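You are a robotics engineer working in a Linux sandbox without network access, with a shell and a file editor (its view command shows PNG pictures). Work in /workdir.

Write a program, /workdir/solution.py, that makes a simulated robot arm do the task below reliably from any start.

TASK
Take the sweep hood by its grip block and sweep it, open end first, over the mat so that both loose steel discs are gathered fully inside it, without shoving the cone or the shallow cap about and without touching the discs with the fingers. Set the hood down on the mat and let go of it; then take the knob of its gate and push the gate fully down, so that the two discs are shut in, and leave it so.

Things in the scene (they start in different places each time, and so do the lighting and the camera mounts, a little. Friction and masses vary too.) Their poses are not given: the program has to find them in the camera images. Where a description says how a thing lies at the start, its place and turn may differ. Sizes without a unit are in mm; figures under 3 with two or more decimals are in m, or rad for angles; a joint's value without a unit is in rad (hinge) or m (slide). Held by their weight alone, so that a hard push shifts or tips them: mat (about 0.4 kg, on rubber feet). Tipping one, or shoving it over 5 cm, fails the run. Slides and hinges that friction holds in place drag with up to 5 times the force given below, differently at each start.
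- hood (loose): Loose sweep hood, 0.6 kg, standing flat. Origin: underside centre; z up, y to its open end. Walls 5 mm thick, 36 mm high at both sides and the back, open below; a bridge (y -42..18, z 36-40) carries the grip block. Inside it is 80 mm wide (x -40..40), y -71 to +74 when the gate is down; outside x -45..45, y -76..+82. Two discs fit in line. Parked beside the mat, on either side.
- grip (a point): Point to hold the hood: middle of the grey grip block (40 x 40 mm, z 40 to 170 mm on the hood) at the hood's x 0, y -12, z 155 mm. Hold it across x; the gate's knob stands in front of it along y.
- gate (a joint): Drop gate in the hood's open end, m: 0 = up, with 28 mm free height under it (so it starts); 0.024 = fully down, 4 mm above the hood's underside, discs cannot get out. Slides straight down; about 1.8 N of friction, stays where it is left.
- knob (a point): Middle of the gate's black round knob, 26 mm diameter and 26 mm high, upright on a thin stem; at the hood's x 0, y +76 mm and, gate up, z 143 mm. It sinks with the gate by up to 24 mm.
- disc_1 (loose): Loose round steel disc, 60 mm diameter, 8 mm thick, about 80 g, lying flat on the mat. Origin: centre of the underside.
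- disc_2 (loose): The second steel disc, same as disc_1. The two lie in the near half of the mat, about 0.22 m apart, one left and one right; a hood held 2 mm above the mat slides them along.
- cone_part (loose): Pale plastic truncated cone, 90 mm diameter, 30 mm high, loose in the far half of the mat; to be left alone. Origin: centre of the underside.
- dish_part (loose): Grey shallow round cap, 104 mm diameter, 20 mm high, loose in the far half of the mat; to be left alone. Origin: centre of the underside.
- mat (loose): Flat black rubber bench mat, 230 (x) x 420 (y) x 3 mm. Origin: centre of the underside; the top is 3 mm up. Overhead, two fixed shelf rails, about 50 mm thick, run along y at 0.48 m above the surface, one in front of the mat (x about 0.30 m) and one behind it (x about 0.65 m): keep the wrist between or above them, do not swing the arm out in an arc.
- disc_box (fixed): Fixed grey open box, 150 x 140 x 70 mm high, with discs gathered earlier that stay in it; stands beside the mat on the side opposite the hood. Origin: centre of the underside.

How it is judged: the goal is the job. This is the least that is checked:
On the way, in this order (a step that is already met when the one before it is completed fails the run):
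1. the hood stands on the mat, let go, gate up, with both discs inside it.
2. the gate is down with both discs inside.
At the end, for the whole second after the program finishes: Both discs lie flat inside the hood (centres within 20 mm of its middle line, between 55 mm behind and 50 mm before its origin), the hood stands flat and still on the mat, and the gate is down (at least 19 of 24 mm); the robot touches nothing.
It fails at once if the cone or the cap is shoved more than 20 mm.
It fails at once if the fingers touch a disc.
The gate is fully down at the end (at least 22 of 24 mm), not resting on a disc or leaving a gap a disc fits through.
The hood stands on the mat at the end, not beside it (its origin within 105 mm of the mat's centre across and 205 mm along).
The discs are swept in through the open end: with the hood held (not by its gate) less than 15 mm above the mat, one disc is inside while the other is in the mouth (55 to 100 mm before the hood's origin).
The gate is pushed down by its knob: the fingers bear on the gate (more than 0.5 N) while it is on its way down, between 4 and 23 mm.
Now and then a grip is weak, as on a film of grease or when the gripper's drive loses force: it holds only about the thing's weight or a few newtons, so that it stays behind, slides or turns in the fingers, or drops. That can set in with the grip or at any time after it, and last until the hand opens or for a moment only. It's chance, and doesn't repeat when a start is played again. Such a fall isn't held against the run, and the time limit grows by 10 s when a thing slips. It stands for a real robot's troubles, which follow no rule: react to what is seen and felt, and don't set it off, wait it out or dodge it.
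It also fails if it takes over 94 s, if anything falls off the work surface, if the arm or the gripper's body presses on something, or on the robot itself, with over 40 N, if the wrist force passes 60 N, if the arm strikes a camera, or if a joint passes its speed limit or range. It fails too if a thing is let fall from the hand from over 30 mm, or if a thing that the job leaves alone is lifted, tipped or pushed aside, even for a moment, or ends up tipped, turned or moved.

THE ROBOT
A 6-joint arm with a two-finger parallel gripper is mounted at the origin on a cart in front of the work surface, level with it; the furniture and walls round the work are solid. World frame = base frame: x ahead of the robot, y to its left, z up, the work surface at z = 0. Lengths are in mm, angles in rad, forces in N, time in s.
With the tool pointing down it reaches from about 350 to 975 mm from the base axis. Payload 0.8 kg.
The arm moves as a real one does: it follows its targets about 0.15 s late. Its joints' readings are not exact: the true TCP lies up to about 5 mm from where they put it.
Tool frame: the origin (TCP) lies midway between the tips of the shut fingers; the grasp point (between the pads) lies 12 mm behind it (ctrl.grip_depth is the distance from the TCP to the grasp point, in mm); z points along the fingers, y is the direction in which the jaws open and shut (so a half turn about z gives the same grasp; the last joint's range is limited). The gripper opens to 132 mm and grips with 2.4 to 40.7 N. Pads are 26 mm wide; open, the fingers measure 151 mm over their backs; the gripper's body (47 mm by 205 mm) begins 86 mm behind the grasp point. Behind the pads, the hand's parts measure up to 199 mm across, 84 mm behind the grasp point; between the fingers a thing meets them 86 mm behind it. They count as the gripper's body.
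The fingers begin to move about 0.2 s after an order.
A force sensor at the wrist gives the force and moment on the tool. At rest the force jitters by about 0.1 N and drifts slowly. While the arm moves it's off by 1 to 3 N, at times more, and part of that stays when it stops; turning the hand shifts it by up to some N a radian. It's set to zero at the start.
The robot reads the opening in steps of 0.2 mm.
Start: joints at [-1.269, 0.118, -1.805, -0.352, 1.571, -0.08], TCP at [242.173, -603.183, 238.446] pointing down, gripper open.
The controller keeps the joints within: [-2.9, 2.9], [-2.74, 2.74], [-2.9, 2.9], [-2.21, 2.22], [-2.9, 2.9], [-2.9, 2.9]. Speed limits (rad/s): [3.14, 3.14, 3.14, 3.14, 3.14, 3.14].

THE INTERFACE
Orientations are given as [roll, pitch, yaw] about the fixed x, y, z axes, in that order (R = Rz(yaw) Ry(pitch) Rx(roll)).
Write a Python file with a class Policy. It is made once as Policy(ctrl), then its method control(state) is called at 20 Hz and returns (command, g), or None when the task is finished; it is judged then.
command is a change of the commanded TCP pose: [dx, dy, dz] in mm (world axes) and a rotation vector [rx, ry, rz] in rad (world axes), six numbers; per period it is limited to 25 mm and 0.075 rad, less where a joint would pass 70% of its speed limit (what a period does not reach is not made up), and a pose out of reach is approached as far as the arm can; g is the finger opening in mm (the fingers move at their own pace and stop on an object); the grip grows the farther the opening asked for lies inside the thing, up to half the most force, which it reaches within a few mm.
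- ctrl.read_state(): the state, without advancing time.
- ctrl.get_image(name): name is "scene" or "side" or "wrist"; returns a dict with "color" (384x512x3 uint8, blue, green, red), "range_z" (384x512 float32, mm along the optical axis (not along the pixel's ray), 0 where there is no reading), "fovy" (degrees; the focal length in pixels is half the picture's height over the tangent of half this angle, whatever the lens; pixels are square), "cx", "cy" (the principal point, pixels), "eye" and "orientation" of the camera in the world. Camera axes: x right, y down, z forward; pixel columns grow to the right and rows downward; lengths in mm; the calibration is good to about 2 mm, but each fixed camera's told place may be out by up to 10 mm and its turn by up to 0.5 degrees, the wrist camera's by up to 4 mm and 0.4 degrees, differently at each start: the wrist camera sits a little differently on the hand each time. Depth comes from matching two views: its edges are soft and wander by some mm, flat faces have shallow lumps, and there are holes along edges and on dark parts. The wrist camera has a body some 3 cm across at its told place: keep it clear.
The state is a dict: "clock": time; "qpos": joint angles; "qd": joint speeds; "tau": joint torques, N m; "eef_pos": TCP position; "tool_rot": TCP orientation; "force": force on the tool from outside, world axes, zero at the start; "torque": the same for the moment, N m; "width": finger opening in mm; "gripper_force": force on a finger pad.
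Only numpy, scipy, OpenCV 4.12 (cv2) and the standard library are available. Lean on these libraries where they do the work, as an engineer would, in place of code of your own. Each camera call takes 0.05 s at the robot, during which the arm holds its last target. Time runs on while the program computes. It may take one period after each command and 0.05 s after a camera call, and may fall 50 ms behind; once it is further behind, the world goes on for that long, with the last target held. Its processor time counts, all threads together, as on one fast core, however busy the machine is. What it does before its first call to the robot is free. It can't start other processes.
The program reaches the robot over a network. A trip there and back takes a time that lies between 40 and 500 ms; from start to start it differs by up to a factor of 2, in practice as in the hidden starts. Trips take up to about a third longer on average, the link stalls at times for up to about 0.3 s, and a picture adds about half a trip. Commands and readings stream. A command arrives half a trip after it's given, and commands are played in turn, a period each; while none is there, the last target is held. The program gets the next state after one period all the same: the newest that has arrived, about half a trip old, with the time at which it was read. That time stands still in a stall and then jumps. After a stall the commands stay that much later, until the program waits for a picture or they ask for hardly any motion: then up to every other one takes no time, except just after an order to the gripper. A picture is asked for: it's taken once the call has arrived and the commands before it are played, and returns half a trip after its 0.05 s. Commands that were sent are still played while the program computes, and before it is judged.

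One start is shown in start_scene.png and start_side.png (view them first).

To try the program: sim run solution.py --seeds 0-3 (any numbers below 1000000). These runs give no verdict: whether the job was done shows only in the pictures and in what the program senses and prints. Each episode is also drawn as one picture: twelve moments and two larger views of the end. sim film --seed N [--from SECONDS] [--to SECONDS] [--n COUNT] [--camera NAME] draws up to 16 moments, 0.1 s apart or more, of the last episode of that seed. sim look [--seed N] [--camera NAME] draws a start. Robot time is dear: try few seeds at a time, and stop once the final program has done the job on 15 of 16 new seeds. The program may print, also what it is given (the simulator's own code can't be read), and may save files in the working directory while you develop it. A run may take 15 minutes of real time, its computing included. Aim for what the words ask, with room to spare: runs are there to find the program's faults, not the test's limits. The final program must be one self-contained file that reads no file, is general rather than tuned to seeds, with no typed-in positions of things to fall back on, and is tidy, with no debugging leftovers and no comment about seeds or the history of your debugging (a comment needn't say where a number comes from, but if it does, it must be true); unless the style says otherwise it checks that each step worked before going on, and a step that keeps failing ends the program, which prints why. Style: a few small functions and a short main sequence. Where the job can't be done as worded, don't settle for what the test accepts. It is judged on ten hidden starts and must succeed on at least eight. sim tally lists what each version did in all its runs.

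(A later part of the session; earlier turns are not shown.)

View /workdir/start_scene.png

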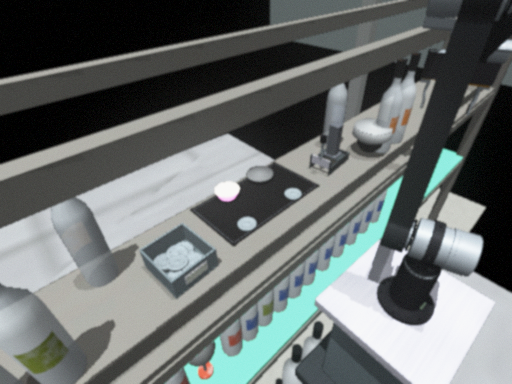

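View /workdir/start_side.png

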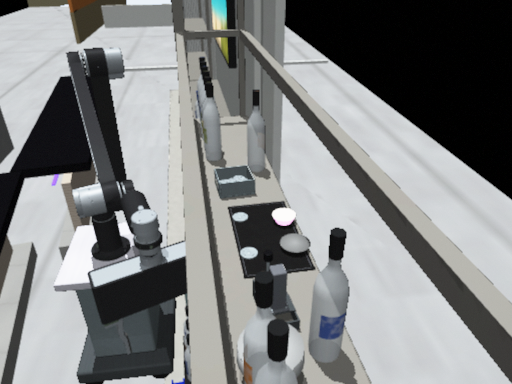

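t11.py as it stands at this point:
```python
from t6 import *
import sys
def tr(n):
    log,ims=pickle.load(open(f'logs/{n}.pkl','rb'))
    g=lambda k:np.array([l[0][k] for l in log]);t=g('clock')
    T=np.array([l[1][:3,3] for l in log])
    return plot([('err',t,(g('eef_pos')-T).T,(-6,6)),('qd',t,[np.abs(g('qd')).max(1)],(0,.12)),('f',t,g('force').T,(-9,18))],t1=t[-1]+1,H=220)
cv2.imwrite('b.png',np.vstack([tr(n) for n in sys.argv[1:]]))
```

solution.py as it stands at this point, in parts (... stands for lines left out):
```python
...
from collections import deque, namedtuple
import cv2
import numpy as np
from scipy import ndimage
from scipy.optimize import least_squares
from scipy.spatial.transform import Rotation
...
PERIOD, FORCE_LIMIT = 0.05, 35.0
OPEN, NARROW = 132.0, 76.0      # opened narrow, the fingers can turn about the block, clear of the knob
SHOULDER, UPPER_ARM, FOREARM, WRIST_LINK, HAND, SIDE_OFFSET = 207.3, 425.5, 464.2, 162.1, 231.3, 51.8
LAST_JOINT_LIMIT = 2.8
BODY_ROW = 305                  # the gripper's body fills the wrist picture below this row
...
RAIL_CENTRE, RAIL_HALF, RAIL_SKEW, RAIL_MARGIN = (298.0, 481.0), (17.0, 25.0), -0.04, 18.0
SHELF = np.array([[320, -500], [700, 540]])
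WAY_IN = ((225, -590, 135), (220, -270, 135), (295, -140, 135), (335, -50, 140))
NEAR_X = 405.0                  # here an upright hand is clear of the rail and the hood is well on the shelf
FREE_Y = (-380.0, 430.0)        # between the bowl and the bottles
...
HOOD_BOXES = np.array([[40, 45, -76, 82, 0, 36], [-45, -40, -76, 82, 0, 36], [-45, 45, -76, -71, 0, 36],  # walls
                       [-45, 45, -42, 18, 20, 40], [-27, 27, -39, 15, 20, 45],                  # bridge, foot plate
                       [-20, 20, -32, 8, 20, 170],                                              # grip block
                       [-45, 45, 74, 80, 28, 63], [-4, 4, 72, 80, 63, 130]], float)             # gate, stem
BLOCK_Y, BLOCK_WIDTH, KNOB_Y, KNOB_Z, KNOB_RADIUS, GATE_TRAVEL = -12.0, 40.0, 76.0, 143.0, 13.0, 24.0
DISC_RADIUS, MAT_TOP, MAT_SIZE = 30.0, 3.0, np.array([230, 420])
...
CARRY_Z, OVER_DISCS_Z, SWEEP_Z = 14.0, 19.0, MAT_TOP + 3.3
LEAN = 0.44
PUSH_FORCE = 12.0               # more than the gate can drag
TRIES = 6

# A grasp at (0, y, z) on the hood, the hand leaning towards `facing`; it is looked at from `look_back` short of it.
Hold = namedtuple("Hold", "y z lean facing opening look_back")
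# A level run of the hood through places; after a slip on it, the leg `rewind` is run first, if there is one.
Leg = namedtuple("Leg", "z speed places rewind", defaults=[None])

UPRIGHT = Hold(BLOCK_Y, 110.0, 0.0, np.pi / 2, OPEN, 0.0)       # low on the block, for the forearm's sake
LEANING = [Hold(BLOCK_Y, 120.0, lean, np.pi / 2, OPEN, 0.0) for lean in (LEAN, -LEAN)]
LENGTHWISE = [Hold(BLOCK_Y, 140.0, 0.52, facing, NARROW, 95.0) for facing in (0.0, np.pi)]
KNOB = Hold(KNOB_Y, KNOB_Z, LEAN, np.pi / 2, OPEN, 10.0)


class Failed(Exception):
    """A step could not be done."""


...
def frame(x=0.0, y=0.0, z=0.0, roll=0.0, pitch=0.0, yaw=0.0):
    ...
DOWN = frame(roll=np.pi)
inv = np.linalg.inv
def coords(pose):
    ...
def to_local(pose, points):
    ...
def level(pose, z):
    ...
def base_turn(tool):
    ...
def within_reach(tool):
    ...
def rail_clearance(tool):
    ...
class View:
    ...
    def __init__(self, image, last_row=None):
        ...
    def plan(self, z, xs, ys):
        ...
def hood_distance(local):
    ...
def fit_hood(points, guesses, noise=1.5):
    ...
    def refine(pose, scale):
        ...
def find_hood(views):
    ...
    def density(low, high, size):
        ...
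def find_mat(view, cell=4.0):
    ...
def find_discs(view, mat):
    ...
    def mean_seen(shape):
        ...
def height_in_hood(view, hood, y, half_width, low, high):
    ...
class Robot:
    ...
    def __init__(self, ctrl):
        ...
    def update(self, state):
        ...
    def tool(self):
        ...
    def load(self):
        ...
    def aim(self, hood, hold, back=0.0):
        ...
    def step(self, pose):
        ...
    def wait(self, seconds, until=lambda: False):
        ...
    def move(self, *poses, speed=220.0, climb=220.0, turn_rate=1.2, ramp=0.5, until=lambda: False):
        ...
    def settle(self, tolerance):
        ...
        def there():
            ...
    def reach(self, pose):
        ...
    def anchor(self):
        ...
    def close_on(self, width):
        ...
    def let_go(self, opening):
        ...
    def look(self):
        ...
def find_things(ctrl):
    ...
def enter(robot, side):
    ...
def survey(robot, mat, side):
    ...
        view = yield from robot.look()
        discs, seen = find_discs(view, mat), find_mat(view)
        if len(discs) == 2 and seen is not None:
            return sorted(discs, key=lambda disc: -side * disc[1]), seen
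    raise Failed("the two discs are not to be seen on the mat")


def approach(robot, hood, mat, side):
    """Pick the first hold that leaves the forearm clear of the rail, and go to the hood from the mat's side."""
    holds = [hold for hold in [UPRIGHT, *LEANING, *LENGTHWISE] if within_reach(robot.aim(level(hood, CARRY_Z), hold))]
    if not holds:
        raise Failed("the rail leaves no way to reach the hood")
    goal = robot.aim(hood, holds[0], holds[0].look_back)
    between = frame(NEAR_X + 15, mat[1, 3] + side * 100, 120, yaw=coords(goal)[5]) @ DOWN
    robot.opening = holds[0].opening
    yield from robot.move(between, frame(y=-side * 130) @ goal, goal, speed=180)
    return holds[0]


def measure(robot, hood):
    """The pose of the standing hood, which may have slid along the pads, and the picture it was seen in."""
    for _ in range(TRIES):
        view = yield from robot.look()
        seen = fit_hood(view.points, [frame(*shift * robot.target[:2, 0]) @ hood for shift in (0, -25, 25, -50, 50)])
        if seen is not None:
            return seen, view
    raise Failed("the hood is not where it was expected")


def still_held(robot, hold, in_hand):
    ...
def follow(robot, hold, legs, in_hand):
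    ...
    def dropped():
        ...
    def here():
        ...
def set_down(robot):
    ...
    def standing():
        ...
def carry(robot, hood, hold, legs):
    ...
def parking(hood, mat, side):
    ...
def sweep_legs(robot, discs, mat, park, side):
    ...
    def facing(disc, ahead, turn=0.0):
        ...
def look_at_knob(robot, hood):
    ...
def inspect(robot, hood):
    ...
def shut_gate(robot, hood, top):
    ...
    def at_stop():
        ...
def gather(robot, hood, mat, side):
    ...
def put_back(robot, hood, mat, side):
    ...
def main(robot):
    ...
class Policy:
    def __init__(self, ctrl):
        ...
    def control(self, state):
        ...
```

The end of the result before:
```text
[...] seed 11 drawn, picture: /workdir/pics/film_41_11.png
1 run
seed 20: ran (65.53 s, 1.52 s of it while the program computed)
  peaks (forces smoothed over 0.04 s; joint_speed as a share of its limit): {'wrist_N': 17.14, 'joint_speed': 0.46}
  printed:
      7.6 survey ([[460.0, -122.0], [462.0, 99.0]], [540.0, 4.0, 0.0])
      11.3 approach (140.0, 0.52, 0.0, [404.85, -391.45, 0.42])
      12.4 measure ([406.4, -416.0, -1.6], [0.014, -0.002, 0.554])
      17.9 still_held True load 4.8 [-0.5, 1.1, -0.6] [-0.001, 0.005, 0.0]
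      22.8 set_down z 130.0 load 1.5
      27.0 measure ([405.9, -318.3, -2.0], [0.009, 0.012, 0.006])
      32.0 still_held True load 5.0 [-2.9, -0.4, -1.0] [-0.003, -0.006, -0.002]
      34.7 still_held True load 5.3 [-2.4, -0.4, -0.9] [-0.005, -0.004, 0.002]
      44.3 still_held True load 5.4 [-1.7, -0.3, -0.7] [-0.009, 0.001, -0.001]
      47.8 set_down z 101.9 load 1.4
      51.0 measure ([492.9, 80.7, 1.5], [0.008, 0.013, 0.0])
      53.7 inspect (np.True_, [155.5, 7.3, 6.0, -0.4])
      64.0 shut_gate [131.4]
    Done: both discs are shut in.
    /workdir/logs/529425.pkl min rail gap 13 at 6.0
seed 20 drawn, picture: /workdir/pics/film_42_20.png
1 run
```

```bash
cd /workdir; cat > t12.py <<'E'
from solution import *; import itertools,collections,sys
from multiprocessing import Pool
class C:
    grip_depth=11.5
    def read_state(s): return dict(eef_pos=np.array([242,-600,236.]),tool_rot=np.array([np.pi,0,-1.189]),force=np.zeros(3))
def hand(w):
    P=[]
    for z in np.arange(0,97,8.):
        inner=w/2; outer=w/2+10+max(0,z-25)/71*24
        P+=[(x,s*y,-z) for x in(-13,0,13) for y in(inner,outer) for s in(-1,1)]
    P+=[(x,y,-z) for x in(-24,0,24) for y in np.arange(-102,103,12) for z in(97,130)]
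    P+=[(74+x,y,-150) for x in(-15,15) for y in(-15,15)]
    return np.array(P,float)
def case(a):
    x,y,yaw,m=a;side=np.sign(y);hood=frame(x,y,yaw=yaw);mat=frame(*m[:2],yaw=m[2]);r=Robot(C())
    tilt,h=(np.interp(m[0],(470,540),s) for s in((.33,.5),(165,176)))
    def run(g,w=None):
        d=[999];c=[999];k=0
        try:
            while True:
                next(g);k+=1
                if k%2:continue
                T=r.target;d.append(hood_distance(to_local(hood,hand(r.opening)@T[:3,:3].T+T[:3,3])).min());c.append(rail_clearance(T) if T[1,3]>-560 else 99)
        except StopIteration as e:return min(d),min(c),e.value
    d0=run(enter(r,side))[0];r.opening=OPEN
    d0=min(d0,run(r.move(mat@frame(-97,side*10,h,pitch=-tilt)@frame(yaw=-side*np.pi/2)@DOWN))[0])
    try:d,c,hold=run(approach(r,hood,mat,side))
    except Failed:return a,None,0,0,0
    return a,hold[1:3],d0,d,c
if __name__=='__main__':
    A=[(x,y,w,m) for x in(375,410,460,510,560) for y in(-415,-350,-300,345,400,445) for w in(-.42,-.2,0,.2,.42) for m in((543,0,0),(480,-40,-.05),(470,100,.2)) if abs(y-m[1])>295]
    R=Pool(4).map(case,A);G=collections.defaultdict(list)
    for a,h,d0,d,c in R:G[(h,np.sign(a[1]))].append((round(d0),round(d),round(c),a))
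    for k,v in G.items():print(k,len(v),'\n  enter',min(v),'\n  hood',min(v,key=lambda t:t[1]),'\n  rail',min(v,key=lambda t:t[2]))
E
OMP_NUM_THREADS=1 python3 t12.py
```

```text
((110.0, 0.0), np.int64(-1)) 105 
  enter (51, 5, 27, (375, -300, 0.42, (543, 0, 0))) 
  hood (51, 5, 27, (375, -300, 0.42, (543, 0, 0))) 
  rail (67, 8, 20, (375, -415, -0.42, (480, -40, -0.05)))
((140.0, 0.52), np.int64(-1)) 58 
  enter (74, -11, 20, (375, -415, 0.42, (480, -40, -0.05))) 
  hood (74, -11, 20, (375, -415, 0.42, (480, -40, -0.05))) 
  rail (74, -11, 20, (375, -415, 0.42, (480, -40, -0.05)))
((120.0, -0.44), np.int64(-1)) 35 
  enter (76, 7, 20, (375, -350, 0.42, (480, -40, -0.05))) 
  hood (76, 7, 27, (375, -350, 0.42, (543, 0, 0))) 
  rail (76, 7, 20, (375, -350, 0.42, (480, -40, -0.05)))
((110.0, 0.0), np.int64(1)) 80 
  enter (247, 26, 20, (410, 400, -0.42, (470, 100, 0.2))) 
  hood (256, 26, 27, (375, 345, -0.42, (543, 0, 0))) 
  rail (294, 26, 20, (375, 345, -0.42, (480, -40, -0.05)))
((120.0, 0.44), np.int64(1)) 39 
  enter (247, 27, 20, (460, 400, -0.42, (470, 100, 0.2))) 
  hood (320, 27, 27, (460, 400, -0.42, (543, 0, 0))) 
  rail (314, 28, 20, (460, 345, -0.42, (480, -40, -0.05)))
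((140.0, 0.52), np.int64(1)) 63 
  enter (246, 61, 20, (460, 400, 0.42, (470, 100, 0.2))) 
  hood (335, 25, 20, (560, 345, -0.42, (480, -40, -0.05))) 
  rail (312, 61, 20, (460, 345, 0.42, (480, -40, -0.05)))
((120.0, 0.44), np.int64(-1)) 2 
  enter (156, -4, 24, (510, -300, -0.42, (543, 0, 0))) 
  hood (156, -4, 24, (510, -300, -0.42, (543, 0, 0))) 
  rail (156, -3, 20, (510, -300, -0.42, (470, 100, 0.2)))
(None, np.int64(1)) 18 
  enter (0, 0, 0, (560, 400, -0.42, (470, 100, 0.2))) 
  hood (0, 0, 0, (560, 400, -0.42, (543, 0, 0))) 
  rail (0, 0, 0, (560, 400, -0.42, (543, 0, 0)))
```

```bash
cd /workdir; python3 - <<'E'
s=open('solution.py').read()
i=s.index("def approach(");j=s.index("def measure(")
s=s[:i]+'''def approach(robot, hood, mat, side):
    """Pick the first hold that the rail and the joints allow, and go to the hood lengthwise from the mat's side."""
    outside = hood @ frame(y=-side * np.sign(hood[1, 1]) * 150)
    for hold in [UPRIGHT, *LEANING, *LENGTHWISE]:
        path = [robot.aim(pose, hold, hold.look_back) for pose in (outside, hood)]
        if all(map(within_reach, [*path, robot.aim(level(hood, CARRY_Z), hold)])):
            robot.opening = hold.opening
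            between = frame(NEAR_X, mat[1, 3] + side * 70, 120, yaw=coords(path[0])[5]) @ DOWN
            yield from robot.move(between, *path, speed=180)
            return hold
    raise Failed("the rail leaves no way to reach the hood")


'''+s[j:]
open('solution.py','w').write(s)
E
echo "    print(sorted({a[:3] for a,h,*_ in R if h is None}))" >> t12.py; OMP_NUM_THREADS=1 python3 t12.py
```

```text
((110.0, 0.0), np.int64(-1)) 99 
  enter (51, 26, 20, (375, -300, 0.42, (470, 100, 0.2))) 
  hood (67, 26, 27, (375, -415, -0.42, (543, 0, 0))) 
  rail (67, 26, 20, (375, -415, -0.42, (480, -40, -0.05)))
((140.0, 0.52), np.int64(-1)) 60 
  enter (74, 36, 20, (375, -415, 0.42, (480, -40, -0.05))) 
  hood (74, 36, 20, (375, -415, 0.42, (480, -40, -0.05))) 
  rail (74, 36, 20, (375, -415, 0.42, (480, -40, -0.05)))
((120.0, -0.44), np.int64(-1)) 35 
  enter (76, 31, 20, (375, -350, 0.42, (470, 100, 0.2))) 
  hood (76, 31, 27, (375, -350, 0.42, (543, 0, 0))) 
  rail (76, 31, 20, (375, -350, 0.42, (480, -40, -0.05)))
((110.0, 0.0), np.int64(1)) 77 
  enter (247, 26, 20, (410, 400, -0.42, (470, 100, 0.2))) 
  hood (256, 26, 27, (375, 345, -0.42, (543, 0, 0))) 
  rail (294, 26, 20, (375, 345, -0.42, (480, -40, -0.05)))
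((140.0, 0.52), np.int64(1)) 66 
  enter (246, 58, 20, (460, 400, 0.42, (470, 100, 0.2))) 
  hood (351, 58, 27, (410, 445, 0.42, (543, 0, 0))) 
  rail (390, 58, 20, (410, 445, 0.42, (480, -40, -0.05)))
((120.0, 0.44), np.int64(-1)) 6 
  enter (127, 17, 20, (460, -415, -0.42, (470, 100, 0.2))) 
  hood (127, 17, 23, (460, -415, -0.42, (543, 0, 0))) 
  rail (127, 17, 20, (460, -415, -0.42, (480, -40, -0.05)))
((120.0, 0.44), np.int64(1)) 39 
  enter (247, 32, 20, (460, 400, -0.42, (470, 100, 0.2))) 
  hood (271, 32, 27, (460, 345, -0.42, (543, 0, 0))) 
  rail (314, 32, 20, (460, 345, -0.42, (480, -40, -0.05)))
(None, np.int64(1)) 18 
  enter (0, 0, 0, (560, 400, -0.42, (470, 100, 0.2))) 
  hood (0, 0, 0, (560, 400, -0.42, (543, 0, 0))) 
  rail (0, 0, 0, (560, 400, -0.42, (543, 0, 0)))
[(560, 400, -0.42), (560, 445, -0.42), (560, 445, -0.2), (560, 445, 0), (560, 445, 0.2), (560, 445, 0.42)]
```

```bash
cd /workdir; python3 - <<'E'
s=open('solution.py').read()
def rep(a,b):
    global s
    assert s.count(a)==1,a
    s=s.replace(a,b)
rep("LEANING = [Hold(BLOCK_Y, 120.0, lean, np.pi / 2, OPEN, 0.0) for lean in (LEAN, -LEAN)]","LEANING = Hold(BLOCK_Y, 120.0, LEAN, np.pi / 2, OPEN, 0.0)")
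rep('''    outside = hood @ frame(y=-side * np.sign(hood[1, 1]) * 150)
    for hold in [UPRIGHT, *LEANING, *LENGTHWISE]:''','''    away = side * np.sign(hood[1, 1])       # +1 if the open end points away from the mat
    outside = hood @ frame(y=-away * 150)
    for hold in [UPRIGHT, LEANING._replace(lean=away * LEAN), *LENGTHWISE]:''')
rep("go to the hood lengthwise from the mat's side","go to the hood from the mat's side")
rep('''for facing in (0.0, np.pi)]
''','''for facing in (0.0, np.pi)]     # only for fetching
''')
open('solution.py','w').write(s)
E
OMP_NUM_THREADS=1 python3 t12.py | grep -A2 '^((' | grep -v enter; sed -i 's/25.6/27.5/' injB.txt;  cat solution.py wrap.txt injB.txt > devB.py; sim run devB.py --seeds 20; cat solution.py; awk 'length>120' solution.py
```

```text
((110.0, 0.0), np.int64(-1)) 99 
  hood (67, 26, 27, (375, -415, -0.42, (543, 0, 0))) 
--
((140.0, 0.52), np.int64(-1)) 66 
  hood (74, 36, 20, (375, -415, 0.42, (480, -40, -0.05))) 
--
((120.0, np.float64(-0.44)), np.int64(-1)) 35 
  hood (76, 31, 27, (375, -350, 0.42, (543, 0, 0))) 
--
((110.0, 0.0), np.int64(1)) 77 
  hood (256, 26, 27, (375, 345, -0.42, (543, 0, 0))) 
--
((140.0, 0.52), np.int64(1)) 66 
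  hood (351, 58, 27, (410, 445, 0.42, (543, 0, 0))) 
--
((120.0, np.float64(0.44)), np.int64(1)) 39 
  hood (271, 32, 27, (460, 345, -0.42, (543, 0, 0))) 
seed 20: ran (81.96 s, 1.82 s of it while the program computed)
  peaks (forces smoothed over 0.04 s; joint_speed as a share of its limit): {'wrist_N': 18.03, 'joint_speed': 0.46}
  printed:
      7.6 survey ([[460.0, -122.0], [462.0, 98.0]], [540.0, 4.0, 0.0])
      11.6 approach (140.0, 0.52, 0.0, [404.85, -391.45, 0.42])
      12.8 measure ([403.5, -384.2, -1.3], [0.012, 0.001, 0.342])
      18.4 still_held False load 5.2 [-3.5, 0.4, -0.8] [0.005, -0.013, -0.002]
      21.6 set_down z 129.9 load 1.6
    The hood slipped; taking it again.
      23.1 measure ([404.8, -384.2, -1.6], [0.015, -0.003, 0.343])
      27.1 still_held True load 4.9 [-0.1, 2.2, -1.7] [-0.0, 0.013, -0.001]
      31.5 set_down z 131.0 load 1.9
      35.8 measure ([407.5, -318.9, -1.9], [0.008, 0.011, 0.002])
      40.2 still_held True load 5.1 [-2.0, -0.5, -0.3] [-0.006, -0.003, -0.001]
      42.9 still_held True load 5.4 [-1.3, -1.0, -0.3] [-0.006, 0.002, 0.006]
      52.4 still_held True load 5.3 [-2.4, -0.5, -0.1] [-0.002, -0.009, -0.001]
      56.0 set_down z 101.2 load 0.8
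      59.4 measure ([493.5, 79.3, 1.5], [0.006, 0.015, 0.002])
      62.0 inspect (np.True_, [155.5, 7.1, 6.0, -0.3])
    The gate is only -0 mm down; pushing it again.
      80.3 shut_gate [155.5, 131.5]
    Done: both discs are shut in.
    /workdir/logs/529425.pkl min rail gap 14 at 6.0
seed 20 drawn, picture: /workdir/pics/film_43_20.png
1 run
"""Sweep two discs into the hood, set it down and shut its gate.

Poses are 4x4 matrices, in mm. The steps are generators that yield one command a period.
The arm works from underneath the front rail, which limits how high and how far the hand may go.
"""
from collections import deque, namedtuple

import cv2
import numpy as np
from scipy import ndimage
from scipy.optimize import least_squares
from scipy.spatial.transform import Rotation

# The robot.
PERIOD, FORCE_LIMIT = 0.05, 35.0
OPEN, NARROW = 132.0, 76.0      # opened narrow, the fingers can turn about the block, clear of the knob
SHOULDER, UPPER_ARM, FOREARM, WRIST_LINK, HAND, SIDE_OFFSET = 207.3, 425.5, 464.2, 162.1, 231.3, 51.8
LAST_JOINT_LIMIT = 2.8
BODY_ROW = 305                  # the gripper's body fills the wrist picture below this row

# The fixed furniture: the front rail's section (x, z) at y = 0, and the stretch of shelf in reach.
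RAIL_CENTRE, RAIL_HALF, RAIL_SKEW, RAIL_MARGIN = (298.0, 481.0), (17.0, 25.0), -0.04, 18.0
SHELF = np.array([[320, -500], [700, 540]])
WAY_IN = ((225, -590, 135), (220, -270, 135), (295, -140, 135), (335, -50, 140))
NEAR_X = 405.0                  # here an upright hand is clear of the rail and the hood is well on the shelf
FREE_Y = (-380.0, 430.0)        # between the bowl and the bottles

# The things. The hood's boxes are (x0, x1, y0, y1, z0, z1); thin plates are deepened so that only their tops fit.
HOOD_BOXES = np.array([[40, 45, -76, 82, 0, 36], [-45, -40, -76, 82, 0, 36], [-45, 45, -76, -71, 0, 36],  # walls
                       [-45, 45, -42, 18, 20, 40], [-27, 27, -39, 15, 20, 45],                  # bridge, foot plate
                       [-20, 20, -32, 8, 20, 170],                                              # grip block
                       [-45, 45, 74, 80, 28, 63], [-4, 4, 72, 80, 63, 130]], float)             # gate, stem
BLOCK_Y, BLOCK_WIDTH, KNOB_Y, KNOB_Z, KNOB_RADIUS, GATE_TRAVEL = -12.0, 40.0, 76.0, 143.0, 13.0, 24.0
DISC_RADIUS, MAT_TOP, MAT_SIZE = 30.0, 3.0, np.array([230, 420])

# The plan.
CARRY_Z, OVER_DISCS_Z, SWEEP_Z = 14.0, 19.0, MAT_TOP + 3.3
LEAN = 0.44
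PUSH_FORCE = 12.0               # more than the gate can drag
TRIES = 6

# A grasp at (0, y, z) on the hood, the hand leaning towards `facing`; it is looked at from `look_back` short of it.
Hold = namedtuple("Hold", "y z lean facing opening look_back")
# A level run of the hood through places; after a slip on it, the leg `rewind` is run first, if there is one.
Leg = namedtuple("Leg", "z speed places rewind", defaults=[None])

UPRIGHT = Hold(BLOCK_Y, 110.0, 0.0, np.pi / 2, OPEN, 0.0)       # low on the block, for the forearm's sake
LEANING = Hold(BLOCK_Y, 120.0, LEAN, np.pi / 2, OPEN, 0.0)
LENGTHWISE = [Hold(BLOCK_Y, 140.0, 0.52, facing, NARROW, 95.0) for facing in (0.0, np.pi)]     # only for fetching
KNOB = Hold(KNOB_Y, KNOB_Z, LEAN, np.pi / 2, OPEN, 10.0)


class Failed(Exception):
    """A step could not be done."""


# ---------------------------------------------------------------- geometry

def frame(x=0.0, y=0.0, z=0.0, roll=0.0, pitch=0.0, yaw=0.0):
    pose = np.eye(4)
    pose[:3, :3] = Rotation.from_euler("xyz", [roll, pitch, yaw]).as_matrix()
    pose[:3, 3] = x, y, z
    return pose


DOWN = frame(roll=np.pi)
inv = np.linalg.inv


def coords(pose):
    return np.r_[pose[:3, 3], Rotation.from_matrix(pose[:3, :3]).as_euler("xyz")]


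def to_local(pose, points):
    return (points - pose[:3, 3]) @ pose[:3, :3]


def level(pose, z):
    x, y, _, _, _, yaw = coords(pose)
    return frame(x, y, z, yaw=yaw)


def base_turn(tool):
    """The first joint's angle for a pose of the tool."""
    x, y, _ = tool[:3, 3] - HAND * tool[:3, 2]
    return np.arctan2(y, x) - np.arcsin(SIDE_OFFSET / np.hypot(x, y))


def within_reach(tool):
    return rail_clearance(tool) > RAIL_MARGIN and abs(base_turn(tool) - coords(tool)[5]) < LAST_JOINT_LIMIT


def rail_clearance(tool):
    """Least distance from the front rail to the forearm and wrist, taken as capsules."""
    up, along = np.array([0.0, 0.0, 1.0]), tool[:3, 2]
    wrist = tool[:3, 3] - HAND * along
    turn = base_turn(tool)
    out = np.array([np.cos(turn), np.sin(turn), 0.0])
    side = np.cross(up, out)
    link = np.cross(along, side)
    joint = wrist - WRIST_LINK * link / np.linalg.norm(link) - SIDE_OFFSET * side
    reach = np.hypot(joint @ out, joint[2] - SHOULDER)
    tilt = (np.arctan2(joint @ out, joint[2] - SHOULDER)
            - np.arccos((UPPER_ARM ** 2 + reach ** 2 - FOREARM ** 2) / (2 * UPPER_ARM * reach)))
    elbow = SHOULDER * up + UPPER_ARM * (np.sin(tilt) * out + np.cos(tilt) * up)
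    capsules = ((elbow + 14 * side, joint + 14 * side, 24), (joint - 35 * side, joint + 55 * side, 29),
                (joint + SIDE_OFFSET * side, wrist, 23), (wrist, wrist - 28 * along, 26))
    gaps = []
    for start, end, radius in capsules:
        x, y, z = np.linspace(start, end, 60).T
        beyond = np.abs(np.c_[x - RAIL_SKEW * y, z] - RAIL_CENTRE) - RAIL_HALF
        gaps.append(np.linalg.norm(np.maximum(beyond, 0), axis=1).min() - radius)
    return min(gaps)


# ---------------------------------------------------------------- vision

class View:
    """One picture, with its depth as world points."""

    def __init__(self, image, last_row=None):
        depth = image["range_z"][:last_row]
        self.grey = cv2.cvtColor(image["color"], cv2.COLOR_BGR2GRAY)[:last_row].astype(np.float32)
        self.focal = len(image["range_z"]) / 2 / np.tan(np.radians(image["fovy"]) / 2)
        self.centre = np.array([image["cx"], image["cy"]])
        self.pose = frame(*image["eye"], *image["orientation"])
        rows, cols = np.indices(depth.shape)
        rays = np.dstack([(np.dstack([cols, rows]) - self.centre) / self.focal, np.ones(depth.shape)])
        world = (rays * depth[..., None]) @ self.pose[:3, :3].T + self.pose[:3, 3]
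        self.height = np.where(depth > 0, world[..., 2], np.nan).astype(np.float32)
        off_edges = cv2.morphologyEx(depth, cv2.MORPH_GRADIENT, np.ones((3, 3))) < 0.05 * depth
        self.points = world[off_edges]

    def plan(self, z, xs, ys):
        """Brightness and height seen towards a level grid at height z; NaN where unseen."""
        local = to_local(self.pose, np.stack(np.meshgrid(xs, ys, [z], indexing="ij"), -1)[:, :, 0])
        pixels = (local[..., :2] / local[..., 2:] * self.focal + self.centre).astype(np.float32)
        return [cv2.remap(layer, pixels, None, cv2.INTER_NEAREST, borderValue=np.nan)
                for layer in (self.grey, self.height)]


def hood_distance(local):
    """Signed distance from points in the hood's frame to its boxes and its knob."""
    low, high = HOOD_BOXES[:, 0::2], HOOD_BOXES[:, 1::2]
    boxes = np.abs(local[:, None] - (low + high) / 2) - (high - low) / 2
    x, y, z = local.T
    knob = np.c_[np.hypot(x, y - KNOB_Y), np.abs(z - KNOB_Z), np.zeros_like(x)] - KNOB_RADIUS
    parts = np.concatenate([boxes, knob[:, None]], axis=1)
    return (np.linalg.norm(np.maximum(parts, 0), axis=2) + np.minimum(parts.max(2), 0)).min(1)


def fit_hood(points, guesses, noise=1.5):
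    """Fit the hood's shape from each guess; the best pose, or None if it does not match the points."""
    near = np.linalg.norm(points[:, :2] - guesses[0][:2, 3], axis=1) < 170
    points = points[near & (points[:, 2] > guesses[0][2, 3] + 20) & (points[:, 2] < 220)]
    points = points[np.unique(points // 3 @ [1e6, 1e3, 1], return_index=True)[1]]
    points = points[np.min([hood_distance(to_local(guess, points)) for guess in guesses], axis=0) < 25]
    if len(points) < 150:
        return None
    points = points[::len(points) // 700 + 1]

    def refine(pose, scale):
        local = to_local(pose, points)
        fit = least_squares(lambda change: hood_distance(to_local(frame(*change), local)), np.zeros(6), loss="cauchy",
                            f_scale=scale, x_scale=[2, 2, 2, 0.01, 0.01, 0.01], ftol=1e-3, max_nfev=30)
        return pose @ frame(*fit.x), fit

    rough, _ = min((refine(guess, noise + 3) for guess in guesses), key=lambda result: result[1].cost)
    pose, fit = refine(rough, noise)
    return pose if np.mean(np.abs(fit.fun) < 2.5 * noise) > 0.7 else None


def find_hood(views):
    """The hood's rough pose, or None: its block is the one thing on the shelf that ends at 170 mm."""
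    points = np.vstack([view.points for view in views])
    edges = [np.arange(low, high, 10) for low, high in SHELF.T]

    def density(low, high, size):
        layer = points[(points[:, 2] > low) & (points[:, 2] < high)]
        return ndimage.uniform_filter(np.histogram2d(layer[:, 0], layer[:, 1], edges)[0], size, mode="constant")

    score = density(125, 180, 5) - 5 * density(200, 400, 9)
    i, j = np.unravel_index(score.argmax(), score.shape)
    guesses = [frame(edges[0][i] + 5, edges[1][j] + 5, yaw=yaw) @ frame(y=-BLOCK_Y) for yaw in (-0.25, 0.25, np.pi)]
    return fit_hood(points, guesses, noise=4.5)


def find_mat(view, cell=4.0):
    """The pose of the mat-shaped patch that best covers the dark part of the shelf, or None."""
    xs, ys = (np.arange(low, high, cell) for low, high in SHELF.T)
    grey, height = view.plan(0.0, xs, ys)
    flat = np.abs(height) < 20
    dark = (flat * np.where(grey < 0.4 * np.percentile(grey[flat], 87), 1, -0.2)).astype(np.float32)
    grid = cell * np.dstack([*np.mgrid[-60:61, -60:61], np.zeros((121, 121))])
    yaws = np.arange(-0.5, 0.5, 0.02)
    depths = [(MAT_SIZE / 2 - np.abs(to_local(frame(yaw=yaw), grid)[..., :2])).min(2) for yaw in yaws]
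    shapes = np.clip(np.array(depths) / cell + 0.5, 0, 1)
    cover = np.array([cv2.filter2D(dark, -1, shape / shape.sum(), borderType=cv2.BORDER_CONSTANT) for shape in shapes])
    k, i, j = np.unravel_index(cover.argmax(), cover.shape)
    return frame(xs[i], ys[j], yaw=yaws[k]) if cover.max() > 0.2 else None


def find_discs(view, mat):
    """Centres of the bright, low, disc-sized circles on the mat."""
    xs, ys = (np.arange(-size / 2 - 50, size / 2 + 50) + middle for size, middle in zip(MAT_SIZE, mat[:2, 3]))
    floor = np.nanmedian(view.plan(0.0, xs, ys)[1])
    grey, height = view.plan(floor + 5, xs, ys)
    shade = np.where(grey > 1.5 * np.nanpercentile(grey, 25) + 15, 1, -1).astype(np.float32)
    shade[np.isnan(grey) | (height > floor + 40)] = 0
    radius = np.hypot(*np.mgrid[-40:41, -40:41])

    def mean_seen(shape):
        total, seen = (cv2.filter2D(layer, -1, shape / shape.sum(), borderType=cv2.BORDER_CONSTANT)
                       for layer in (shade, np.abs(shade)))
        return total / np.maximum(seen, 0.6)

    score = (mean_seen(radius < DISC_RADIUS) - mean_seen((radius >= DISC_RADIUS) & (radius < 40))) / 2
    discs = []
    while score.max() > 0.65:
        i, j = np.unravel_index(score.argmax(), score.shape)
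        distance = np.hypot(xs[:, None] - xs[i], ys - ys[j])
        on_mat = np.all(np.abs(to_local(mat, np.array([xs[i], ys[j], 0]))[:2]) < MAT_SIZE / 2)
        if on_mat and np.nanmedian(height[distance < 20]) < floor + 14:
            discs.append(np.array([xs[i], ys[j]]))
        score[distance < 45] = 0
    return discs


def height_in_hood(view, hood, y, half_width, low, high):
    """Median height of what is seen between two heights in a square on the hood's middle line; NaN if nothing."""
    local = to_local(hood, view.points)
    heights = local[np.all(np.abs(local[:, :2] - (0, y)) < half_width, axis=1), 2]
    heights = heights[(heights > low) & (heights < high)]
    return np.median(heights) if len(heights) > 10 else np.nan


# ---------------------------------------------------------------- robot

class Robot:
    """Streams smooth moves, and keeps the commanded pose and the recent forces."""

    def __init__(self, ctrl):
        self.ctrl = ctrl
        self.state = ctrl.read_state()
        self.forces = deque([self.state["force"]], maxlen=5)
        self.target = self.tool
        self.opening = OPEN
        self.empty_force = 0.0      # vertical force with nothing in the hand
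        self.sight_error = 0.0      # how far off the wrist camera sees things, along the jaws' travel

    def update(self, state):
        self.state = state
        self.forces.append(state["force"])

    @property
    def tool(self):
        return frame(*self.state["eef_pos"], *self.state["tool_rot"])

    @property
    def load(self):
        """The weight that hangs in the hand; negative when the hand presses down."""
        return self.empty_force - np.mean(self.forces, axis=0)[2]

    def aim(self, hood, hold, back=0.0):
        """The tool's pose for a hold on the hood, or `back` short of it."""
        return (hood @ frame(0, hold.y, hold.z, yaw=hold.facing) @ DOWN @ frame(x=-back, pitch=hold.lean)
                @ frame(0, -self.sight_error, self.ctrl.grip_depth))

    def step(self, pose):
        turn = Rotation.from_matrix(pose[:3, :3] @ self.target[:3, :3].T).as_rotvec()
        command = np.r_[pose[:3, 3] - self.target[:3, 3], turn]
        self.target = pose
        yield command, self.opening

    def wait(self, seconds, until=lambda: False):
        """Stand still. True if `until` came true in that time."""
        for _ in range(round(seconds / PERIOD)):
            yield from self.step(self.target)
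            if until():
                return True
        return False

    def move(self, *poses, speed=220.0, climb=220.0, turn_rate=1.2, ramp=0.5, until=lambda: False):
        """Pass through the poses; True if `until` cut that short. The yaw is not wrapped, for the last joint's sake."""
        knots = np.array([coords(pose @ DOWN) for pose in (self.target, *poses)])
        lengths, angles = np.linalg.norm(np.diff(knots, axis=0).reshape(-1, 2, 3), axis=2).T
        spans = np.max([lengths / speed, np.abs(np.diff(knots[:, 2])) / climb, angles / turn_rate], axis=0)
        times = np.r_[0, np.cumsum(spans + 1e-6)]
        half = round(ramp / PERIOD / 2)
        clock = np.arange(1 - half, times[-1] / PERIOD + half) * PERIOD
        path = np.array([np.interp(clock, times, column) for column in knots.T])
        for point in ndimage.convolve1d(path, np.hanning(2 * half + 1) / half, mode="nearest").T:
            yield from self.step(frame(*point) @ DOWN)
            if np.linalg.norm(np.mean(self.forces, axis=0)) > FORCE_LIMIT:
                raise Failed("the hand ran into something")
            if until():
                return True
        return False

    def settle(self, tolerance):
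        """Wait until the readings, which come late, show the arm at rest at its target. True if they do."""
        def there():
            miss = np.linalg.norm(self.state["eef_pos"] - self.target[:3, 3])
            return miss < tolerance and np.abs(self.state["qd"]).max() < 0.035

        return (yield from self.wait(2.5, until=there))

    def reach(self, pose):
        """Move to a pose close by, from which to close the fingers."""
        yield from self.move(pose, speed=120)
        if not ((yield from self.settle(1.2)) or (yield from self.settle(4.0))):
            raise Failed("the arm does not reach its target")

    def anchor(self):
        """Come to rest and take the reading as the commanded pose, which is not told at the start."""
        yield from self.wait(1.0)
        yield from self.wait(3.0, until=lambda: np.abs(self.state["qd"]).max() < 0.01)
        self.target = self.tool

    def close_on(self, width):
        """Close the fingers. True if they hold something of that width."""
        self.opening = width - 10
        self.empty_force = np.mean(self.forces, axis=0)[2]
        yield from self.wait(2.5, until=lambda: self.state["width"] < width + 3)
        yield from self.wait(0.3)
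        return abs(self.state["width"] - width) < 4

    def let_go(self, opening):
        """Stop pressing down, and open the fingers."""
        yield from self.step(frame(z=np.clip(self.tool[2, 3] - self.target[2, 3], 0, 15)) @ self.target)
        self.opening = opening
        if not (yield from self.wait(3.0, until=lambda: self.state["width"] > opening - 3)):
            raise Failed("the fingers do not open")

    def look(self):
        """A wrist picture at rest, without the points on the fingers."""
        yield from self.settle(3.0)
        view = View(self.ctrl.get_image("wrist"), BODY_ROW)
        self.update(self.ctrl.read_state())
        x, y, z = to_local(self.tool, view.points).T
        view.points = view.points[(np.abs(x) > 22) | (z > 6) | (np.abs(y) < self.state["width"] / 2 - 6)]
        return view


# ---------------------------------------------------------------- steps

def find_things(ctrl):
    """The rough poses of the hood and the mat, from the fixed cameras."""
    for _ in range(TRIES):
        views = [View(ctrl.get_image(name)) for name in ("scene", "side")]
        hood, mat = find_hood(views), find_mat(views[0])
        if hood is not None and mat is not None:
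            return level(hood, 0.0), mat
    raise Failed("the hood or the mat is not in view")


def enter(robot, side):
    """Go in under the front rail, the fingers drawn together while they pass the parking place."""
    robot.opening = 20.0
    yaws = np.linspace(coords(robot.target)[5], -side * np.pi / 2, len(WAY_IN))
    yield from robot.move(*(frame(*point, yaw=yaw) @ DOWN for point, yaw in zip(WAY_IN, yaws)), speed=260)


def survey(robot, mat, side):
    """Both discs, the hood's side first, and the mat's pose; seen with the hand turned as for the sweep."""
    robot.opening = OPEN
    # Over a near mat the hand tilts less, lest the elbow fold too far, and so must stay lower for the rail.
    tilt, height = (np.interp(mat[0, 3], (470, 540), span) for span in ((0.33, 0.5), (165, 176)))
    for shift in (10, -20, 40):
        place = mat @ frame(-97, side * shift, height, pitch=-tilt)
        yield from robot.move(place @ frame(yaw=-side * np.pi / 2) @ DOWN)
        yield from robot.anchor()
        view = yield from robot.look()
        discs, seen = find_discs(view, mat), find_mat(view)
        if len(discs) == 2 and seen is not None:
            return sorted(discs, key=lambda disc: -side * disc[1]), seen
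    raise Failed("the two discs are not to be seen on the mat")


def approach(robot, hood, mat, side):
    """Pick the first hold that the rail and the joints allow, and go to the hood from the mat's side."""
    away = side * np.sign(hood[1, 1])       # +1 if the open end points away from the mat
    outside = hood @ frame(y=-away * 150)
    for hold in [UPRIGHT, LEANING._replace(lean=away * LEAN), *LENGTHWISE]:
        path = [robot.aim(pose, hold, hold.look_back) for pose in (outside, hood)]
        if all(map(within_reach, [*path, robot.aim(level(hood, CARRY_Z), hold)])):
            robot.opening = hold.opening
            between = frame(NEAR_X, mat[1, 3] + side * 70, 120, yaw=coords(path[0])[5]) @ DOWN
            yield from robot.move(between, *path, speed=180)
            return hold
    raise Failed("the rail leaves no way to reach the hood")


def measure(robot, hood):
    """The pose of the standing hood, which may have slid along the pads, and the picture it was seen in."""
    for _ in range(TRIES):
        view = yield from robot.look()
        seen = fit_hood(view.points, [frame(*shift * robot.target[:2, 0]) @ hood for shift in (0, -25, 25, -50, 50)])
        if seen is not None:
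            return seen, view
    raise Failed("the hood is not where it was expected")


def still_held(robot, hold, in_hand):
    """Check by weight and by sight that the hood hangs as it was taken, and learn the camera's sideways error."""
    view = yield from robot.look()
    seen = fit_hood(view.points, [robot.tool @ in_hand])
    if seen is None or robot.load < 3:
        return False
    block = frame(0, hold.y, hold.z)
    now = inv(robot.tool) @ seen @ block
    shift = (now - in_hand @ block)[:3, 3]
    swing = Rotation.from_matrix(now[:3, :3] @ in_hand[:3, :3].T).as_rotvec()[1]
    if np.hypot(shift[0], shift[2]) > 3.5 or abs(swing) > 0.03:
        return False
    robot.sight_error = now[1, 3]
    return True


def follow(robot, hold, legs, in_hand):
    """Lift the hood and run the legs, striking off those that are done. Stop as soon as it slips."""
    def dropped():
        return robot.load < 2 or robot.state["gripper_force"] < 8

    def here():
        return level(robot.target @ inv(robot.aim(frame(), hold)), legs[0].z)

    yield from robot.move(robot.aim(here(), hold), speed=30)
    held = yield from still_held(robot, hold, in_hand)
    while held and legs:
        z, speed, places, _ = legs[0]
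        to_go = [np.linalg.norm(pose[:2, 3] - places[-1][:2, 3]) for pose in (here(), *places)]
        ahead = [place for place, distance in zip(places, to_go[1:]) if distance <= to_go[0]]
        poses = [robot.aim(level(pose, z), hold) for pose in (here(), *ahead)]
        held = not (yield from robot.move(*poses, speed=speed, climb=12, turn_rate=0.9, ramp=0.8, until=dropped))
        if held and len(legs) > 1:          # after the last leg the hood is measured anew where it stands
            held = yield from still_held(robot, hold, in_hand)
        if held:
            legs.pop(0)


def set_down(robot):
    """Lower the hood until its weight is off the hand."""
    def standing():
        return robot.load < 2

    if not standing() and not (yield from robot.move(frame(z=-35) @ robot.target, speed=7, until=standing)):
        raise Failed("the hood does not come to stand")


def carry(robot, hood, hold, legs):
    """Take the hood, which stands flat, along the legs and let go of it. After a slip, take it as it then lies."""
    seen, _ = yield from measure(robot, hood)
    correction = inv(seen) @ level(seen, hood[2, 3])    # the error in the height and tilt that are seen
    for _ in range(TRIES):
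        yield from robot.reach(robot.aim(seen @ correction, hold))
        in_hand = inv(robot.tool) @ seen
        if (yield from robot.close_on(BLOCK_WIDTH)):
            yield from follow(robot, hold, legs, in_hand)
            yield from set_down(robot)
        yield from robot.let_go(hold.opening)
        hood = level(robot.target @ in_hand, 0.0)
        if not legs:
            return hood
        print("The hood slipped; taking it again.")
        if legs[0].rewind:
            legs.insert(0, legs[0].rewind)
        seen, _ = yield from measure(robot, hood)
    raise Failed("the hood keeps slipping")


def parking(hood, mat, side):
    """A place beside the mat from which the hood can be taken upright and turned."""
    return frame(NEAR_X, np.clip(mat[1, 3] + side * 325, *FREE_Y), yaw=np.pi * round(coords(hood)[5] / np.pi))


def sweep_legs(robot, discs, mat, park, side):
    """Carry to just short of the first disc, sweep along the line through both, and draw in from the mat's edge."""
    first, second = discs
    heading = np.arctan2(*(second - first)[::-1]) - np.pi / 2

    def facing(disc, ahead, turn=0.0):
        return frame(*disc, yaw=heading + side * turn) @ frame(y=-ahead)

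    for turn in (0.0, 0.15, 0.3, 0.45):     # a start that is turned lies nearer the robot
        start = facing(first, 124, turn)
        if within_reach(robot.aim(level(start, OVER_DISCS_Z), UPRIGHT)):
            break
    entry, end = [facing(first, 65, turn / 2), facing(first, 10)], facing(second, 18)
    x, y, _ = to_local(mat, end[:3, 3])
    rest = mat @ frame(max(x, -50), y, yaw=0.0 if side < 0 else np.pi)
    rewind = Leg(OVER_DISCS_Z, 100, [*entry[::-1], start])  # a slipping hood can ride over a disc and leave it behind
    return [Leg(CARRY_Z, 100, [park, start]), Leg(SWEEP_Z, 45, [*entry, end], rewind), Leg(SWEEP_Z, 30, [rest])]


def look_at_knob(robot, hood):
    """The height of the knob's top, and the picture, which also shows the front of the hood."""
    yield from robot.move(robot.aim(level(hood, MAT_TOP), KNOB, KNOB.look_back), speed=120)
    view = yield from robot.look()
    return height_in_hood(view, hood, KNOB_Y, 8, 110, 170), view


def inspect(robot, hood):
    """Look in behind and before the bridge. The hood's pose, the knob's height, and whether both discs are in."""
    yield from robot.move(robot.aim(level(hood, MAT_TOP), KNOB, back=104), speed=120)
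    hood, behind = yield from measure(robot, hood)
    top, before = yield from look_at_knob(robot, hood)
    rear, front, mouth = (height_in_hood(view, hood, y, 7, -10, 25)
                          for view, y in ((behind, -57), (before, 33), (behind, 62)))
    flat = np.abs(coords(hood)[3:5]).max() < 0.033
    return hood, top, flat and rear > 3 and front > 3 and mouth < 3


def shut_gate(robot, hood, top):
    """Take the knob, push it down against its stop, and check by sight how far it went."""
    def at_stop():
        return robot.load < -PUSH_FORCE or robot.tool[2, 3] < grasp[2, 3] - GATE_TRAVEL - 3

    grasp = robot.aim(level(hood, MAT_TOP), KNOB)
    up = top if abs(top - KNOB_Z - KNOB_RADIUS) < 2.5 else KNOB_Z + KNOB_RADIUS
    for _ in range(TRIES):
        yield from robot.reach(frame(z=-np.clip(np.nan_to_num(up - top), 0, GATE_TRAVEL)) @ grasp)
        if (yield from robot.close_on(2 * KNOB_RADIUS)):
            yield from robot.move(frame(z=-GATE_TRAVEL) @ grasp, speed=20)
            yield from robot.move(frame(z=-20) @ robot.target, speed=6, until=at_stop)
        yield from robot.let_go(NARROW)
        top, _ = yield from look_at_knob(robot, hood)
        if up - top > GATE_TRAVEL - 1.2:
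            return
        print(f"The gate is only {up - top:.0f} mm down; pushing it again.")
    raise Failed("the gate does not go fully down")


def gather(robot, hood, mat, side):
    """Find the discs and sweep them up, first fetching the hood nearer if the rail is in the way of an upright hand."""
    discs, mat = yield from survey(robot, mat, side)
    park = parking(hood, mat, side)
    hold = yield from approach(robot, hood, mat, side)
    if hold != UPRIGHT:
        hood = yield from carry(robot, hood, hold, [Leg(CARRY_Z, 100, [park])])
        yield from robot.move(robot.aim(hood, UPRIGHT))
    return (yield from carry(robot, hood, UPRIGHT, sweep_legs(robot, discs, mat, park, side)))


def put_back(robot, hood, mat, side):
    """Park the hood beside the mat again and draw the hand off it."""
    hood = level(hood, MAT_TOP)
    yield from robot.move(robot.aim(hood, UPRIGHT), speed=120)
    hood = yield from carry(robot, hood, UPRIGHT, [Leg(OVER_DISCS_Z, 100, [parking(hood, mat, side)])])
    yield from robot.move(robot.aim(hood, UPRIGHT, back=-130))
    return hood


def main(robot):
    hood, mat = find_things(robot.ctrl)
    side = np.sign(hood[1, 3] - mat[1, 3])  # the sweep starts on the hood's side, as the box blocks the other
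    yield from enter(robot, side)
    for attempt in range(2):
        if attempt:
            print("The discs are not both inside; starting over.")
            hood = yield from put_back(robot, hood, mat, side)
        hood = yield from gather(robot, hood, mat, side)
        hood, knob_top, both_inside = yield from inspect(robot, hood)
        if both_inside:
            yield from shut_gate(robot, hood, knob_top)
            print("Done: both discs are shut in.")
            return
    raise Failed("the discs do not stay in the hood")


class Policy:
    def __init__(self, ctrl):
        self.robot = Robot(ctrl)
        self.steps = main(self.robot)

    def control(self, state):
        self.robot.update(state)
        try:
            return next(self.steps, None)
        except Failed as reason:
            print(f"Stopped: {reason}.")
            return None
```

```bash
cd /workdir; python3 - <<'E'
s=open('solution.py').read()
a="    if np.hypot(shift[0], shift[2]) > 3.5 or abs(swing) > 0.03:"
assert a in s
s=s.replace(a,"    if abs(shift[0]) > 6 or abs(shift[2]) > 4 or abs(swing) > 0.03:")
s=s.replace("# The fixed furniture: the front rail's section (x, z) at y = 0, and the stretch of shelf in reach.","# The fixed furniture: the front rail's section (x, z) at y = 0, the stretch of shelf in reach, the way in under the rail.".replace("The fixed furniture","Fixed furniture"))
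open('solution.py','w').write(s)
E
awk 'length>120' solution.py
python3 - <<'E'
from solution import *; import pickle
for n in(520509,557074,534938,538309,520789,518349,545750,529425):
    log,ims=pickle.load(open(f'logs/{n}.pkl','rb'));v=View(ims[2],BODY_ROW);m=find_mat(v);l=to_local(m,v.points)
    fl=np.median(l[(abs(l[:,0])<100)&(abs(l[:,1])<100),2]);P=v.points[(l[:,0]>0)&(l[:,0]<130)&(abs(l[:,1])<200)&(l[:,2]>fl+4)&(l[:,2]<45)][::5]
    g=[]
    for s,T,o in log:
        tool=frame(*s['eef_pos'],*s['tool_rot'])
        if o==30 and tool[2,2]<-.99:
            h=level(tool@DOWN@frame(yaw=-np.pi/2),0)@frame(y=12);q=np.abs(to_local(h,P)[:,:2]-(0,3))-(45,79)
            g.append((np.linalg.norm(np.maximum(q,0),axis=1).min().round(),s['clock']))
    print(n,min(g))
E
```

```text
520509 (np.float64(25.0), 21.9667)
557074 (np.float64(36.0), 33.2083)
534938 (np.float64(35.0), 34.0583)
538309 (np.float64(39.0), 41.45)
520789 (np.float64(29.0), 47.1)
518349 (np.float64(35.0), 33.625)
545750 (np.float64(36.0), 42.7833)
529425 (np.float64(29.0), 55.7417)
```

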